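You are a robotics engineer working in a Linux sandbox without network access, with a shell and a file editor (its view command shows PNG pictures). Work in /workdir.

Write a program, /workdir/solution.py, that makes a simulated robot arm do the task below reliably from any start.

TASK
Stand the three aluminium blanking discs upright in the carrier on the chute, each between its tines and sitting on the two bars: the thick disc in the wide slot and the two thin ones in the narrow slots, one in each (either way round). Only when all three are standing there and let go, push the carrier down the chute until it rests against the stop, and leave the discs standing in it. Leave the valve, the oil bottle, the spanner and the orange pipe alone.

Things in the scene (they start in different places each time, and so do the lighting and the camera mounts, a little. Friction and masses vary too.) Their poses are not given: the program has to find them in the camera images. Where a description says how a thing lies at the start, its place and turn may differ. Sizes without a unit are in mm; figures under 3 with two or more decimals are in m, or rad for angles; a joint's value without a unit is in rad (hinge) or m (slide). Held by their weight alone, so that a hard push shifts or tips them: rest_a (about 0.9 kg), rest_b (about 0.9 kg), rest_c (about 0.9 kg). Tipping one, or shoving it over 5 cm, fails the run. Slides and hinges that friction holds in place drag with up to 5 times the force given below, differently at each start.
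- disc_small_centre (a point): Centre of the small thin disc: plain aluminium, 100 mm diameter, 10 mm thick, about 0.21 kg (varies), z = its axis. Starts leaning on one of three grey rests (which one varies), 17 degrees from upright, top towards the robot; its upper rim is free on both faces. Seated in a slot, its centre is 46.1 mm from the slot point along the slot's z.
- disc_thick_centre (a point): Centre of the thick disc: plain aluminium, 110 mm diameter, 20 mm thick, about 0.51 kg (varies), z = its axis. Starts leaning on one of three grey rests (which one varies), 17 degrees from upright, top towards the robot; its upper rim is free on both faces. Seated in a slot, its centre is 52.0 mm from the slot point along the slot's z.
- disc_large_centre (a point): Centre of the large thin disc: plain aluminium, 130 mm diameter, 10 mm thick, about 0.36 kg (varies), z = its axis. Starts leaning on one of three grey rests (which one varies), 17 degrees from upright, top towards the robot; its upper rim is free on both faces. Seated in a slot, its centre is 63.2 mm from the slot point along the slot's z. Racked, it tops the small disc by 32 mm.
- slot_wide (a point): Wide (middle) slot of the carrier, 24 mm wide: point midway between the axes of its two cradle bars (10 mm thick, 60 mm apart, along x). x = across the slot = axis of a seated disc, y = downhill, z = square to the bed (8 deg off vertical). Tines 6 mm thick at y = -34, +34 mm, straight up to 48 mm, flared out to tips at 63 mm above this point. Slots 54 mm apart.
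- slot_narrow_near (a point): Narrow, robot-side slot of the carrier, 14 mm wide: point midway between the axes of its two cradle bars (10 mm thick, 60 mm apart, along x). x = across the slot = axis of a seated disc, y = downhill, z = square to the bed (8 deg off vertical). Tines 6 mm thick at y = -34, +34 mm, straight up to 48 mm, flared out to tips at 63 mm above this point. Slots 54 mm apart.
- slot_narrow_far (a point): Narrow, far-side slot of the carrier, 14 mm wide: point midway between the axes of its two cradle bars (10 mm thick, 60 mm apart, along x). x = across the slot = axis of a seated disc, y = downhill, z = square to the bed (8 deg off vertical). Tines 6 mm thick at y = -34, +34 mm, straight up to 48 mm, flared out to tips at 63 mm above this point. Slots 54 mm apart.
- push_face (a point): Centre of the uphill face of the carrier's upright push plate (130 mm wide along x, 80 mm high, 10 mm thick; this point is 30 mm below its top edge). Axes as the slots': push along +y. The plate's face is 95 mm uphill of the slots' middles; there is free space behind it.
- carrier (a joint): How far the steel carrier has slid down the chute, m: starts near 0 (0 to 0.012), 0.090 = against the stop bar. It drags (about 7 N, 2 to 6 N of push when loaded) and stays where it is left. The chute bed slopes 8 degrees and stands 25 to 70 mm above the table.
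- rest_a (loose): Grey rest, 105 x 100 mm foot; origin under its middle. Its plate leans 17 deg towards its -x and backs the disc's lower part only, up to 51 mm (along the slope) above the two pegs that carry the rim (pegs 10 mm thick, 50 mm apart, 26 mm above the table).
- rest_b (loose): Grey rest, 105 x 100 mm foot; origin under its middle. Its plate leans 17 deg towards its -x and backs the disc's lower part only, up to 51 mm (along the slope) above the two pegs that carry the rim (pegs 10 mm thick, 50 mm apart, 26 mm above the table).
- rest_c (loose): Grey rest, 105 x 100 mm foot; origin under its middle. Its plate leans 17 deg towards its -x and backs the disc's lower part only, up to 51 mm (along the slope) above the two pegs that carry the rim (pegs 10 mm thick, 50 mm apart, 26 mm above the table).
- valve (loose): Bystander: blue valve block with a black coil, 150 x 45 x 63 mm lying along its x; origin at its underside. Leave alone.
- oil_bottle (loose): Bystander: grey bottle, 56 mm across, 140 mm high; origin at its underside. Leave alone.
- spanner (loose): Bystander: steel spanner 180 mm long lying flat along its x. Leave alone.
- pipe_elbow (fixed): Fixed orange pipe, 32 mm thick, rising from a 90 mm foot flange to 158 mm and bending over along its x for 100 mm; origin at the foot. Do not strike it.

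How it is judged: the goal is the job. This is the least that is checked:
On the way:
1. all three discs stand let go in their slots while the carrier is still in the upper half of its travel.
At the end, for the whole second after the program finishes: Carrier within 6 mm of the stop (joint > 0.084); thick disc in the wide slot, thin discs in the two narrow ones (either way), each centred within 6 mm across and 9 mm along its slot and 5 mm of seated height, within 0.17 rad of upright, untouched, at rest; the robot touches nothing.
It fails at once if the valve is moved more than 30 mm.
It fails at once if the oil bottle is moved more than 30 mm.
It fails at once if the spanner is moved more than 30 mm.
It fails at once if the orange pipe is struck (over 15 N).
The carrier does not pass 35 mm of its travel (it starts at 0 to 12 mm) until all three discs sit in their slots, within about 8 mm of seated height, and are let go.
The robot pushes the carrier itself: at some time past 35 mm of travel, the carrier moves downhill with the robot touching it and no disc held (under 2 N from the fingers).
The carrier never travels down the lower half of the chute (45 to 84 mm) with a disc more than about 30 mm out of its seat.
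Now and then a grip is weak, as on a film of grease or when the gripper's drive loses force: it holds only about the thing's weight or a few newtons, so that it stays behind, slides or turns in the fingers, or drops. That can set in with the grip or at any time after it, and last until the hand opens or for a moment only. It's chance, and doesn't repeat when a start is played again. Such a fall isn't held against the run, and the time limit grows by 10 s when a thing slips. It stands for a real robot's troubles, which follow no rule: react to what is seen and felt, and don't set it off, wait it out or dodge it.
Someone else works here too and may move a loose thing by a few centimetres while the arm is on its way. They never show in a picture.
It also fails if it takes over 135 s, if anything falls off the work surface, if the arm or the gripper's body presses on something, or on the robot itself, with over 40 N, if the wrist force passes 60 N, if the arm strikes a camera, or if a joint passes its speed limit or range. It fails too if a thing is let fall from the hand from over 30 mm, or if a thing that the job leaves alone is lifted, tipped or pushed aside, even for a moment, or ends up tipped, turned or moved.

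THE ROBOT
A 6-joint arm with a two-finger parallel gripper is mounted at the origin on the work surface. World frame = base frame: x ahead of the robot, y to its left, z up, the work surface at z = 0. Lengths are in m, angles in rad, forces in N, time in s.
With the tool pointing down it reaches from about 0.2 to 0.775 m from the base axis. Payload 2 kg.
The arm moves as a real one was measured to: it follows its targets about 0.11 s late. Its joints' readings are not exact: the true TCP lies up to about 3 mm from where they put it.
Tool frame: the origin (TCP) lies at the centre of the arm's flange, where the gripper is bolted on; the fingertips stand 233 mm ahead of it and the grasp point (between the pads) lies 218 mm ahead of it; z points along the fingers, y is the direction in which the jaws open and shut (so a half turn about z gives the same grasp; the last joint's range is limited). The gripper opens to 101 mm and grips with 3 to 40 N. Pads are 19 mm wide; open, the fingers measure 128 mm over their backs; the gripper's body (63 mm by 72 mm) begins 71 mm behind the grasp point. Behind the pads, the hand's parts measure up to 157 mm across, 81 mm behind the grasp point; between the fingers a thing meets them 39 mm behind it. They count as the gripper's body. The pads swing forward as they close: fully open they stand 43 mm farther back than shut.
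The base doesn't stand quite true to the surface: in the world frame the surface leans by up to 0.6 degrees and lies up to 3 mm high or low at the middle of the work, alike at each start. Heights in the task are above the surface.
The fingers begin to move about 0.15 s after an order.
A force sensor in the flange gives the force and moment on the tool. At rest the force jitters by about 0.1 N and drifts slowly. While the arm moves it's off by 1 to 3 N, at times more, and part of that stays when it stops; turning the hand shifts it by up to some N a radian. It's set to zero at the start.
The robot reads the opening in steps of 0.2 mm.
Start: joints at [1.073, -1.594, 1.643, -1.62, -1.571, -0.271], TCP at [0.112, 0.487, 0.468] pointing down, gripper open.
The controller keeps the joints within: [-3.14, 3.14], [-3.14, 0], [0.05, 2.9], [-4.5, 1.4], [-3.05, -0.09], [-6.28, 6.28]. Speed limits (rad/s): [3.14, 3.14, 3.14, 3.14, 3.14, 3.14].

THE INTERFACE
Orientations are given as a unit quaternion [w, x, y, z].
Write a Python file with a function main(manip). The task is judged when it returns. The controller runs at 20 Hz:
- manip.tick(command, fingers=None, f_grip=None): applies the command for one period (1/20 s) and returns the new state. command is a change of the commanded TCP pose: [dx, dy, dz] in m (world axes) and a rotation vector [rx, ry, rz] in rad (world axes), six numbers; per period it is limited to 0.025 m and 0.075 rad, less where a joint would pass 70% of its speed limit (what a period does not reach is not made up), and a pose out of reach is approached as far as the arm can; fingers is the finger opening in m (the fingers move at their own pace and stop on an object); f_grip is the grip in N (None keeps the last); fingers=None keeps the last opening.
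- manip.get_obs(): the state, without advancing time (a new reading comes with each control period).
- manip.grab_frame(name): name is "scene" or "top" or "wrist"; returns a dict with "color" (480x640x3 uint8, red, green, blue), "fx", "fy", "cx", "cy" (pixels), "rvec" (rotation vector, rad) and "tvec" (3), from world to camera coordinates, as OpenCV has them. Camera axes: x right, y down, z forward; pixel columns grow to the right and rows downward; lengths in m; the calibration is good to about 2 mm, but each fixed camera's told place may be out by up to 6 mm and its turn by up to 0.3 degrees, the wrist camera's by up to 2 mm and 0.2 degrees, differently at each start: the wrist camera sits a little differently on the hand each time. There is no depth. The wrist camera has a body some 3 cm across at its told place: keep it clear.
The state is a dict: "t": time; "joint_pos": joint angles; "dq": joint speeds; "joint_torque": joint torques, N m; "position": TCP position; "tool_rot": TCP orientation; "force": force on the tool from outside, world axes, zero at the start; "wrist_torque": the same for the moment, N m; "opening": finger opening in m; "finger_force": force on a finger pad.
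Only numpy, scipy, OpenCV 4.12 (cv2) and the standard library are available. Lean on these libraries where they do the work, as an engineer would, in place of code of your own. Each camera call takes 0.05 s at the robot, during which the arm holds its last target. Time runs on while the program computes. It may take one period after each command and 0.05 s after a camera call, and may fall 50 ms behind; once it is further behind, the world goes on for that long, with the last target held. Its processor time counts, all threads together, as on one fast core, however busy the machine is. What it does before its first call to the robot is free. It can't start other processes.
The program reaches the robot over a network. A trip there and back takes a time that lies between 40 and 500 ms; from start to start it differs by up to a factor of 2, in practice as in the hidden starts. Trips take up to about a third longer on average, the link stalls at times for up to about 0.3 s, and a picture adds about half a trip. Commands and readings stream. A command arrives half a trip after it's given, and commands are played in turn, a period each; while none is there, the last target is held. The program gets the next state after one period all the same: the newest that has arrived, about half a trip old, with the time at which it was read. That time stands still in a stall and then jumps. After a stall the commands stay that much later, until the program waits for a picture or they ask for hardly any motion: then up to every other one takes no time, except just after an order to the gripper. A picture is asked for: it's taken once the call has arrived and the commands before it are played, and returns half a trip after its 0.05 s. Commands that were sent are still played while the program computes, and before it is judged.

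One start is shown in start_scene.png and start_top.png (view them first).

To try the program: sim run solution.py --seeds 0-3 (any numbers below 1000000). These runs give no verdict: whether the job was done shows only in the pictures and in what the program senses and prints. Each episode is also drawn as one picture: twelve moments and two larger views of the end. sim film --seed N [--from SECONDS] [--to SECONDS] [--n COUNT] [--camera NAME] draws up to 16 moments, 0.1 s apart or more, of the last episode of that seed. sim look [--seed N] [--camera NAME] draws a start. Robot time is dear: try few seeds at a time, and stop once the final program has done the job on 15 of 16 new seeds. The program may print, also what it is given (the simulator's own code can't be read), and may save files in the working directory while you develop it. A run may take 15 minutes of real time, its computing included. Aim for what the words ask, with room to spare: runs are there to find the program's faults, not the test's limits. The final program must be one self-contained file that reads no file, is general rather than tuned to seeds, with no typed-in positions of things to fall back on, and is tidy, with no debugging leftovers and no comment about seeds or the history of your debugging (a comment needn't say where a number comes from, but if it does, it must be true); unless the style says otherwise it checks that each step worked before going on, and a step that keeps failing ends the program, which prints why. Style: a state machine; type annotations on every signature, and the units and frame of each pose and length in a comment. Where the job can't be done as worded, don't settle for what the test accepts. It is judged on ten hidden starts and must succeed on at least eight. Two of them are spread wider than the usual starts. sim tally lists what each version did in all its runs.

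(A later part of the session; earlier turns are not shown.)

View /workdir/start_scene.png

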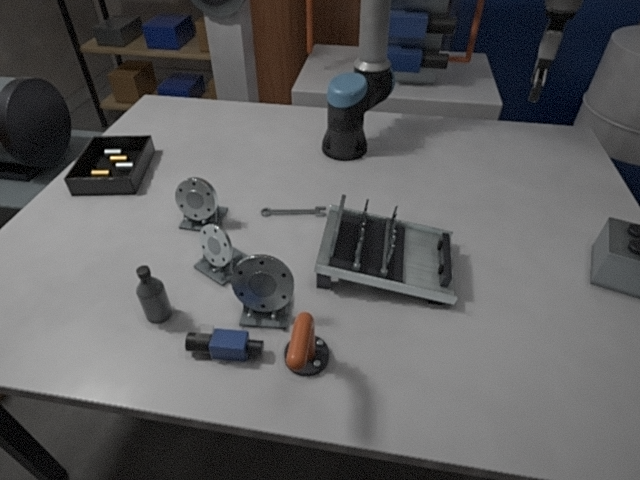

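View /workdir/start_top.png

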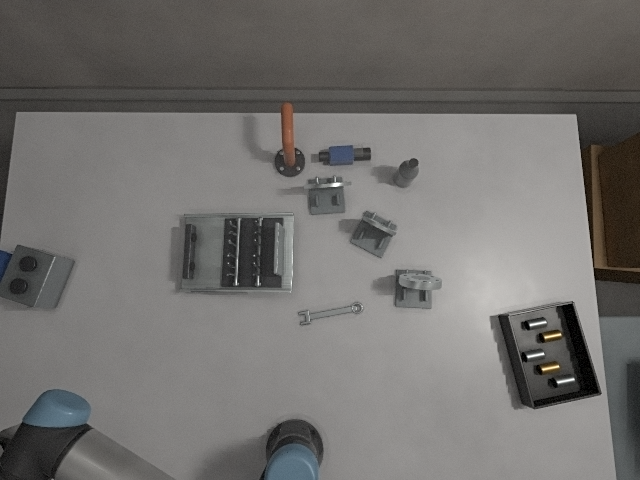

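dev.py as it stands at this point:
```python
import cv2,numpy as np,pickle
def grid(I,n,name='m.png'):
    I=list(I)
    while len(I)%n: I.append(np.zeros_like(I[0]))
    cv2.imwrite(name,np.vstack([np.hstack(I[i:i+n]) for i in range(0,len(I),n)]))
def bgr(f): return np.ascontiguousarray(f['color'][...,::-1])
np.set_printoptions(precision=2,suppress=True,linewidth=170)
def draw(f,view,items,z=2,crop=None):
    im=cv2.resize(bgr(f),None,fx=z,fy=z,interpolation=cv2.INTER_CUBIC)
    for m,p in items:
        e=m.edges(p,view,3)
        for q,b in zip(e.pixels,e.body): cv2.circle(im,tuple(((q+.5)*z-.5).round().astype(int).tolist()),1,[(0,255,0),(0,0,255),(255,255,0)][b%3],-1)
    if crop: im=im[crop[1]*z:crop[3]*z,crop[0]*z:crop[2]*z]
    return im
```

```bash
cd /workdir; cat > p2_things.py <<'E'

# ---------------------------------------------------------------------------- the things

# Hand, tool frame, m.
GRASP_Z = 0.218
TIP_Z = 0.233
OPEN_TIP_Z = 0.190
PAD_HALF_WIDTH = 0.0095
GRIP_DEPTH = 0.025  # from a disc's rim in to the grasp point

# Carrier, m, slot frame: origin at the wide slot's point, x across the slots, y downhill.
SLOPE = np.radians(8)
SLOT_PITCH = 0.054
PUSH_FACE_Y = -0.095
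PUSH_TOP_Z = 0.064
TINE_TOP_Z = 0.066
FULL_TRAVEL = 0.090

# Rest, m, rest frame: origin under the middle of the foot, the plate leans towards -x.
LEAN = np.radians(17)
PLATE = shift(0.0215, 0, 0.026) @ turn(y=-LEAN)  # on the plate's face between the pegs, z up it
AXIS_TO_X = turn(y=np.pi / 2)  # turns a cylinder's axis on to x


@dataclass(frozen=True)
class Disc:
    """A disc. Its frame has the origin at its centre, x along its axis and z up its face."""
    name: str
    radius: float  # m
    thickness: float  # m
    slot_x: float  # of its slot, m, slot frame
    seat_z: float  # of its centre when seated, m, slot frame

    def body(self) -> Body:
        half = np.array([self.radius, self.radius, self.thickness / 2])
        return [Solid(AXIS_TO_X, half, True, (self.radius, 0.45 * self.radius))]

    def on_rest(self) -> Array:
        """Its pose on the pegs, rest frame."""
        return PLATE @ shift(self.thickness / 2, 0, np.sqrt((self.radius + 0.005) ** 2 - 0.025**2))

    def seat(self) -> Array:
        """Its seated pose, slot frame."""
        return shift(self.slot_x, 0, self.seat_z)


# In racking order: lowest first, so that the fingers never work beside a taller disc.
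DISCS = (Disc("small disc", 0.050, 0.010, SLOT_PITCH, 0.0461),
         Disc("thick disc", 0.055, 0.020, 0.0, 0.0520),
         Disc("large disc", 0.065, 0.010, -SLOT_PITCH, 0.0632))


def carrier_body() -> Body:
    """Base plate, push plate, bars and tines; m, slot frame."""
    body = [box((-0.095, 0.095), (-0.090, 0.075), (-0.020, -0.016)),
            box((-0.0645, 0.0645), (PUSH_FACE_Y, -0.085), (-0.016, PUSH_TOP_Z))]
    body += [rod((-0.085, y, 0), (0.085, y, 0), 0.005) for y in (-0.030, 0.030)]
    tines = (0.015, 0.020), (0.044, 0.039), (0.064, 0.069)  # x of stem and tip
    for (stem, tip), side, y in product(tines, (-1, 1), (-0.034, 0.034)):
        bend = side * stem, y, 0.048
        body += [rod((side * stem, y, 0), bend, 0.003), rod(bend, (side * tip, y, 0.063), 0.003)]
    return body


CARRIER = carrier_body()
# Bed, rails and stop; m, the slot frame at zero travel.
CHUTE = [box((-0.100, 0.100), (-0.110, 0.199), (-0.032, -0.021)),
         box((-0.1075, -0.101), (-0.110, 0.200), (-0.032, -0.0075)),
         box((0.101, 0.1075), (-0.110, 0.200), (-0.032, -0.0075)),
         box((-0.0745, 0.0745), (0.165, 0.1795), (-0.020, 0.013))]
# Foot, plate, ribs and pegs; m, rest frame.
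REST = [box((-0.0525, 0.0525), (-0.050, 0.050), (0, 0.008)),
        box((-0.008, 0), (-0.0445, 0.0445), (-0.017, 0.051), PLATE),
        *(box((-0.0335, -0.0045), (y - 0.003, y + 0.003), (0.008, 0.0325)) for y in (-0.03, 0.03)),
        *(rod(*apply(PLATE, np.array([[0, y, 0], [0.028, y, 0]])), 0.005) for y in (-0.025, 0.025))]

E
cat > p4_see.py <<'E'

# ---------------------------------------------------------------------------- seeing the things

# A footing is six numbers, world frame: x, y (m), yaw (rad), z (m), tilts about x and y (rad).
FOOTING_SPREAD = np.array([0.01, 0.01, 0.1, 0.004, 0.004, 0.004])
# The chute's parameters: its footing and the carrier's travel (m).
CHUTE_SPREAD = np.r_[FOOTING_SPREAD, 0.01]
CHUTE_FRAME = shift(z=0.076) @ turn(x=-SLOPE)  # slot frame at zero travel, in the footing's frame
# A disc's play is five numbers, its own frame: x, y, z (m) and turns about y and z (rad).
PLAY_SPREAD = np.array([0.003, 0.003, 0.003, 0.05, 0.05])
NO_PLAY = np.zeros(5)


def footing(params: Array) -> Array:
    """Pose of a footing."""
    return shift(params[0], params[1], params[3]) @ turn(params[4], params[5]) @ turn(z=params[2])


def play(params: Array) -> Array:
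    """Pose of a disc in the frame that it would have without play."""
    return shift(*params[:3]) @ turn(0, *params[3:])


def chute_poses(params: Array) -> list[Array]:
    """Poses of the chute and of the carrier (the slot frame)."""
    chute = footing(params) @ CHUTE_FRAME
    return [chute, chute @ shift(y=params[6])]


CHUTE_MODEL = Model([CHUTE, CARRIER], chute_poses)


def rest_model(disc: Disc) -> Model:
    """A rest with a disc on it; the parameters are the rest's footing."""
    return Model([REST, disc.body()], lambda p: [footing(p), footing(p) @ disc.on_rest()])


def measure_mount(frame: dict, tool: Array, opening: float) -> Array | None:
    """True wrist camera in the told one's frame, from where the fully open fingertips show."""
    width, length, gap = (-PAD_HALF_WIDTH, PAD_HALF_WIDTH), (0.162, OPEN_TIP_Z), opening / 2  # m, tool
    pads = [box(width, (side * gap, side * (gap + 0.002)), length) for side in (-1, 1)]
    ends = [box((PAD_HALF_WIDTH - 0.0005, PAD_HALF_WIDTH), (side * (gap + 0.004), side * (gap + 0.010)),
                (OPEN_TIP_Z - 0.0005, OPEN_TIP_Z)) for side in (-1, 1)]
    view = View(frame)
    model = Model([pads + ends], lambda p: [shift(*view.pose[:3, :3] @ -p) @ tool])
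    fits = [fit(model, np.r_[start, 0], np.full(3, 0.002), [view], (5, 3, 2))
            for start in square_grid(0.0015, 0.0015)]
    offset = max(fits, key=lambda p: support(model, p, [view]))
    return shift(*offset) if support(model, offset, [view]) > 0.3 else None


def cover_hand(view: View, tool: Array, opening: float) -> None:
    """Blank out the gripper, at pose tool and with its fingers at most half open (m)."""
    gap = opening / 2
    sections = [(0.011, gap - 0.001, gap + 0.015, TIP_Z + 0.002),  # half x, y, y, z; m, tool frame
                (0.011, gap - 0.001, gap + 0.016, 0.207),
                (0.017, gap - 0.001, gap + 0.030, 0.202),
                (0.017, 0.0, 0.045, 0.130)]
    for side in (-1, 1):
        rings = [list(product((-x, x), (side * a, side * b), (z,))) for x, a, b, z in sections]
        for near, far in zip(rings, rings[1:]):
            view.cover(apply(tool, np.array(near + far)))
    view.cover(apply(tool, np.array(list(product((-0.033, 0.033), (-0.04, 0.04), (0.08, 0.14))))))


def scan_table(model: Model, extra: Array, top: View, yaws: Array, count: int) -> list[Array]:
    """The best few placings of a model within the arm's reach; extra follows x, y, yaw."""
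    tile, step = 0.15, 0.006  # m; a thing looks much the same all over one tile
    moves = square_grid(tile, step)
    directions = top.directions(1.5)
    darker = top.grey < 0.85 * cv2.morphologyEx(cv2.blur(top.grey, (5, 5)), cv2.MORPH_CLOSE, np.ones((91, 91)))
    found = []
    for centre in np.array(list(product((0.35, 0.65), (-0.6, -0.3, 0.0, 0.3, 0.6)))):  # m, world
        spots = np.c_[centre + moves, np.zeros(len(moves))]
        taken = sample(darker.astype(np.uint8), top.project(spots)[None])[0] > 0
        taken &= np.linalg.norm(spots, axis=1) < 0.85
        for yaw in yaws if taken.any() else ():
            scores = sweep(model, np.r_[centre, yaw, extra], top, directions, moves[taken], 120)
            found.append(np.c_[scores, spots[taken, :2], np.full(len(scores), yaw)])
    table, best = np.vstack(found), []
    while len(table) and len(best) < count:
        row = table[table[:, 0].argmax()]
        best.append(np.r_[row[1:], extra])
        table = table[(np.hypot(*(table - row).T[1:3]) > 0.03) | (np.abs(table[:, 3] - row[3]) > 0.5)]
    return best


def find_chute(top: View) -> tuple[Array, float]:
    """Rough parameters of the chute, and their support."""
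    plain = Model([CHUTE, CARRIER[:4]], chute_poses)
    spread = CHUTE_SPREAD * [1, 1, 1, 0, 0, 0, 1]
    guesses = scan_table(plain, np.array([0, 0, 0, 0.006]), top, np.radians(np.arange(-48, 49, 6)), 4)
    fits = [fit(plain, search(plain, guess, top, 0.012, (-0.04, 0, 0.04)), spread, [top], (3, 2))
            for guess in guesses]
    return max(((params, support(plain, params, [top])) for params in fits), key=lambda pair: pair[1])


def find_rests(top: View, chute: Array) -> list[Array]:
    """Rough footings of the three rests."""
    model, to_chute, rated = rest_model(DISCS[1]), np.linalg.inv(footing(chute)), []
    for guess in scan_table(model, np.zeros(3), top, np.radians(np.arange(-88, 73, 8)), 60):
        x, y, _ = apply(to_chute, np.r_[guess[:2], 0])  # m
        if (abs(x) > 0.14 or abs(y - 0.045) > 0.19) and len(rated) < 12:
            params = fit(model, guess, FOOTING_SPREAD * [1, 1, 1, 0, 0, 0], [top], (3, 2))
            rated.append((support(model, params, [top], 0), params))
    rests: list[Array] = []
    for mark, params in sorted(rated, key=lambda pair: -pair[0]):
        if all(np.hypot(*(params - other)[:2]) > 0.09 for other in rests):
            rests.append(params)
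            print('   rest',round(mark,2),params[:3]) #DEV
    return rests[:3]


def assign_discs(rests: list[Array], views: Sequence[View]) -> dict[Disc, Array]:
    """Which disc leans on which of the rests (footings)."""
    marks = np.zeros((len(DISCS), len(rests)))
    for (row, disc), (column, rest), view in product(enumerate(DISCS), enumerate(rests), views):
        model = rest_model(disc)
        params = fit(model, search(model, rest, view, 0.02, (0,)), FOOTING_SPREAD, [view], (2, 2))
        marks[row, column] += support(model, params, [view], 1)
    print(marks) #DEV
    order = max(permutations(range(len(rests))), key=lambda o: marks[range(len(DISCS)), o].sum())
    return {disc: rests[column] for disc, column in zip(DISCS, order)}

E
cat > t1.py <<'E'
import os;os.environ['OPENBLAS_NUM_THREADS']='1'
from dev import *
import glob,time
cv2.setNumThreads(1)
exec(''.join(open(f).read() for f in sorted(glob.glob('p[1-4]_*.py'))))
I=[]
for n in sorted(glob.glob('d/s_*')):
    s,F=pickle.load(open(n,'rb'));q=s['tool_rot'];T=shift(*s['position'])@turn(*Rotation.from_quat([*q[1:],q[0]]).as_rotvec())
    t=[time.time()]
    print(n,measure_mount(F['wrist'],T,s['opening'])[:3,3]*1000);t+=[time.time()]
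    top,sc=View(F['top']),View(F['scene'])
    c,m=find_chute(top);print('   chute',c*1000,m);t+=[time.time()]
    r=find_rests(top,c);t+=[time.time()]
    a=assign_discs(r,[top,sc]);t+=[time.time()];print(np.diff(t))
    it=[(CHUTE_MODEL,c)]+[(rest_model(d),p) for d,p in a.items()]
    I.append(draw(F['top'],top,it,2,(90,140,510,360)));I.append(draw(F['scene'],sc,it[1:],2,(90,150,340,370)))
I=[np.hstack(I[i:i+2]) for i in range(0,len(I),2)];grid(I[:4],1);grid(I[4:],2,'m2.png')
E
python3 t1.py
```

View /workdir/m2.png

```text
d/s_1404.pkl [-1.88 -0.46  2.28]
   chute [619.37 195.9  111.97   0.     0.     0.     1.14] 0.6961948479428668
   rest 0.7 [ 0.5  -0.47 -0.12]
   rest 0.67 [ 0.57 -0.01  0.14]
   rest 0.66 [ 0.6  -0.29 -0.47]
   rest 0.49 [ 0.32 -0.65  0.25]
   rest 0.44 [ 0.2  -0.64  0.16]
   rest 0.29 [ 0.26 -0.75 -1.39]
[[0.6  1.27 0.68]
 [0.58 0.8  1.27]
 [1.18 0.52 0.5 ]]
[0.1  0.46 0.68 0.32]
d/s_18069.pkl [-1.81 -1.39  1.91]
   chute [ 577.25  150.48 -197.74    0.      0.      0.      6.4 ] 0.6854627032244612
   rest 0.66 [ 0.44 -0.24  1.1 ]
   rest 0.66 [ 0.49 -0.45 -0.94]
   rest 0.65 [ 0.57 -0.13 -0.83]
   rest 0.48 [ 0.31 -0.62  0.15]
   rest 0.47 [ 0.26 -0.72 -1.42]
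   rest 0.44 [ 0.2  -0.64  0.17]
   rest 0.23 [ 0.77 -0.   -0.89]
[[0.5  0.79 0.84]
 [0.49 0.6  1.27]
 [0.34 1.   0.71]]
[0.1  0.44 0.7  0.28]
d/s_18722.pkl [-1.22 -0.48  2.42]
   chute [525.06 274.82  37.8    0.     0.     0.     7.41] 0.7283784581395488
   rest 0.64 [ 0.6  -0.14  0.16]
   rest 0.64 [ 0.61 -0.31 -0.54]
   rest 0.63 [ 0.53 -0.48 -0.45]
   rest 0.52 [ 0.31 -0.66  0.22]
   rest 0.34 [ 0.23 -0.72 -0.99]
[[0.63 0.74 1.35]
 [0.62 1.39 0.79]
 [1.22 0.62 0.78]]
[0.08 0.5  0.69 0.25]
d/s_21869.pkl [-1.54  1.13  1.43]
   chute [537.22 289.99 -94.84   0.     0.     0.    -0.14] 0.6799669841536375
   rest 0.78 [ 0.46 -0.15 -0.41]
   rest 0.71 [ 0.53  0.04 -0.2 ]
   rest 0.67 [ 0.54 -0.44  0.26]
   rest 0.49 [ 0.3  -0.62  0.16]
   rest 0.47 [ 0.33 -0.73 -1.38]
   rest 0.26 [ 0.72  0.02 -1.1 ]
[[1.23 0.75 0.58]
 [0.66 1.25 0.53]
 [0.51 0.48 1.34]]
[0.08 0.47 0.64 0.25]
d/s_30613.pkl [-1.57 -1.95  0.84]
   chute [ 516.23  128.26 -166.17    0.      0.      0.      0.44] 0.6753493222479415
   rest 0.67 [ 0.59 -0.34 -0.16]
   rest 0.66 [ 0.7   0.01 -0.33]
   rest 0.38 [ 0.2  -0.65  0.13]
   rest 0.34 [ 0.31 -0.62  0.13]
   rest 0.31 [ 0.27 -0.74 -1.4 ]
   rest 0.29 [ 0.48 -0.2  -0.85]
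   rest 0.23 [ 0.77  0.15 -0.85]
[[1.1  1.03 0.6 ]
 [1.46 1.   0.45]
 [0.8  1.3  0.49]]
[0.08 0.45 0.69 0.28]
d/s_41850.pkl [-1.64 -0.72  2.93]
   chute [580.61 237.93 -48.52   0.     0.     0.     4.38] 0.5817115427815209
   rest 0.61 [ 0.54 -0.07  0.42]
   rest 0.6 [ 0.36 -0.42  0.2 ]
   rest 0.47 [ 0.3  -0.63  0.19]
   rest 0.43 [ 0.49 -0.29 -0.55]
   rest 0.36 [ 0.25 -0.72 -1.57]
   rest 0.27 [ 0.77  0.08 -0.73]
[[0.58 0.72 0.61]
 [0.5  1.35 0.45]
 [1.19 0.36 0.46]]
[0.08 0.45 0.65 0.26]
d/s_50157.pkl [ 0.19 -1.09  0.92]
   chute [ 521.14  289.64 -144.94    0.      0.      0.      0.46] 0.6228256641489772
   rest 0.79 [ 0.5  -0.12 -0.12]
   rest 0.69 [ 0.57 -0.29 -0.24]
   rest 0.53 [ 0.31 -0.65  0.23]
   rest 0.43 [ 0.26 -0.74 -1.38]
   rest 0.39 [0.67 0.02 0.28]
   rest 0.33 [ 0.2  -0.64  0.02]
[[1.27 0.84 0.54]
 [0.65 1.34 0.43]
 [0.44 0.77 0.64]]
[0.09 0.47 0.66 0.26]
d/s_54760.pkl [-0.4  -1.01  2.13]
   chute [595.47 207.83 113.64   0.     0.     0.     4.53] 0.5923448913271465
   rest 0.65 [ 0.5  -0.23 -0.69]
   rest 0.63 [ 0.39 -0.35 -0.76]
   rest 0.39 [ 0.63 -0.14 -0.66]
   rest 0.34 [ 0.31 -0.7  -1.19]
   rest 0.3 [ 0.2  -0.65 -0.01]
   rest 0.17 [ 0.76 -0.05  1.1 ]
[[1.27 0.82 0.99]
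 [0.75 1.34 0.87]
 [0.72 0.61 1.38]]
[0.09 0.4  0.61 0.28]
d/s_5591.pkl [ 0.26 -1.03  1.99]
   chute [527.52 331.1  180.96   0.     0.     0.     5.22] 0.6201333028256314
   rest 0.78 [ 0.49 -0.11  0.14]
   rest 0.77 [ 0.55 -0.26  0.05]
   rest 0.73 [ 0.56  0.06 -0.23]
   rest 0.48 [ 0.32 -0.69 -1.32]
   rest 0.26 [ 0.21 -0.72 -0.99]
   rest 0.19 [0.76 0.16 1.33]
[[0.62 0.88 1.34]
 [0.5  1.27 0.62]
 [1.25 0.48 0.57]]
[0.09 0.43 0.72 0.28]
d/s_64506.pkl [-1.17  0.34  0.83]
   chute [ 575.17  262.93 -173.69    0.      0.      0.      2.04] 0.6114492307395512
   rest 0.62 [ 0.62 -0.25 -0.38]
   rest 0.57 [ 0.54 -0.41 -0.32]
   rest 0.42 [ 0.3  -0.62  0.15]
   rest 0.34 [0.6  0.04 0.01]
   rest 0.34 [ 0.2  -0.64  0.02]
   rest 0.32 [ 0.25 -0.74 -1.53]
   rest 0.32 [0.75 0.18 1.09]
[[0.89 0.72 0.49]
 [0.69 1.34 0.46]
 [1.24 0.79 0.58]]
[0.09 0.47 0.7  0.26]
d/s_70861.pkl [-0.81 -0.66  2.04]
   chute [ 483.57  285.72 -108.02    0.      0.      0.      5.31] 0.7035964577061622
   rest 0.74 [0.65 0.06 0.33]
   rest 0.7 [ 0.38 -0.39 -0.26]
   rest 0.59 [ 0.54 -0.31 -0.29]
   rest 0.42 [ 0.31 -0.63  0.14]
   rest 0.36 [ 0.25 -0.72 -1.52]
   rest 0.32 [ 0.2  -0.64  0.03]
   rest 0.23 [ 0.79 -0.04  0.99]
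[[0.88 1.28 1.04]
 [0.69 0.71 1.4 ]
 [1.47 0.55 0.77]]
[0.08 0.5  0.72 0.26]
```

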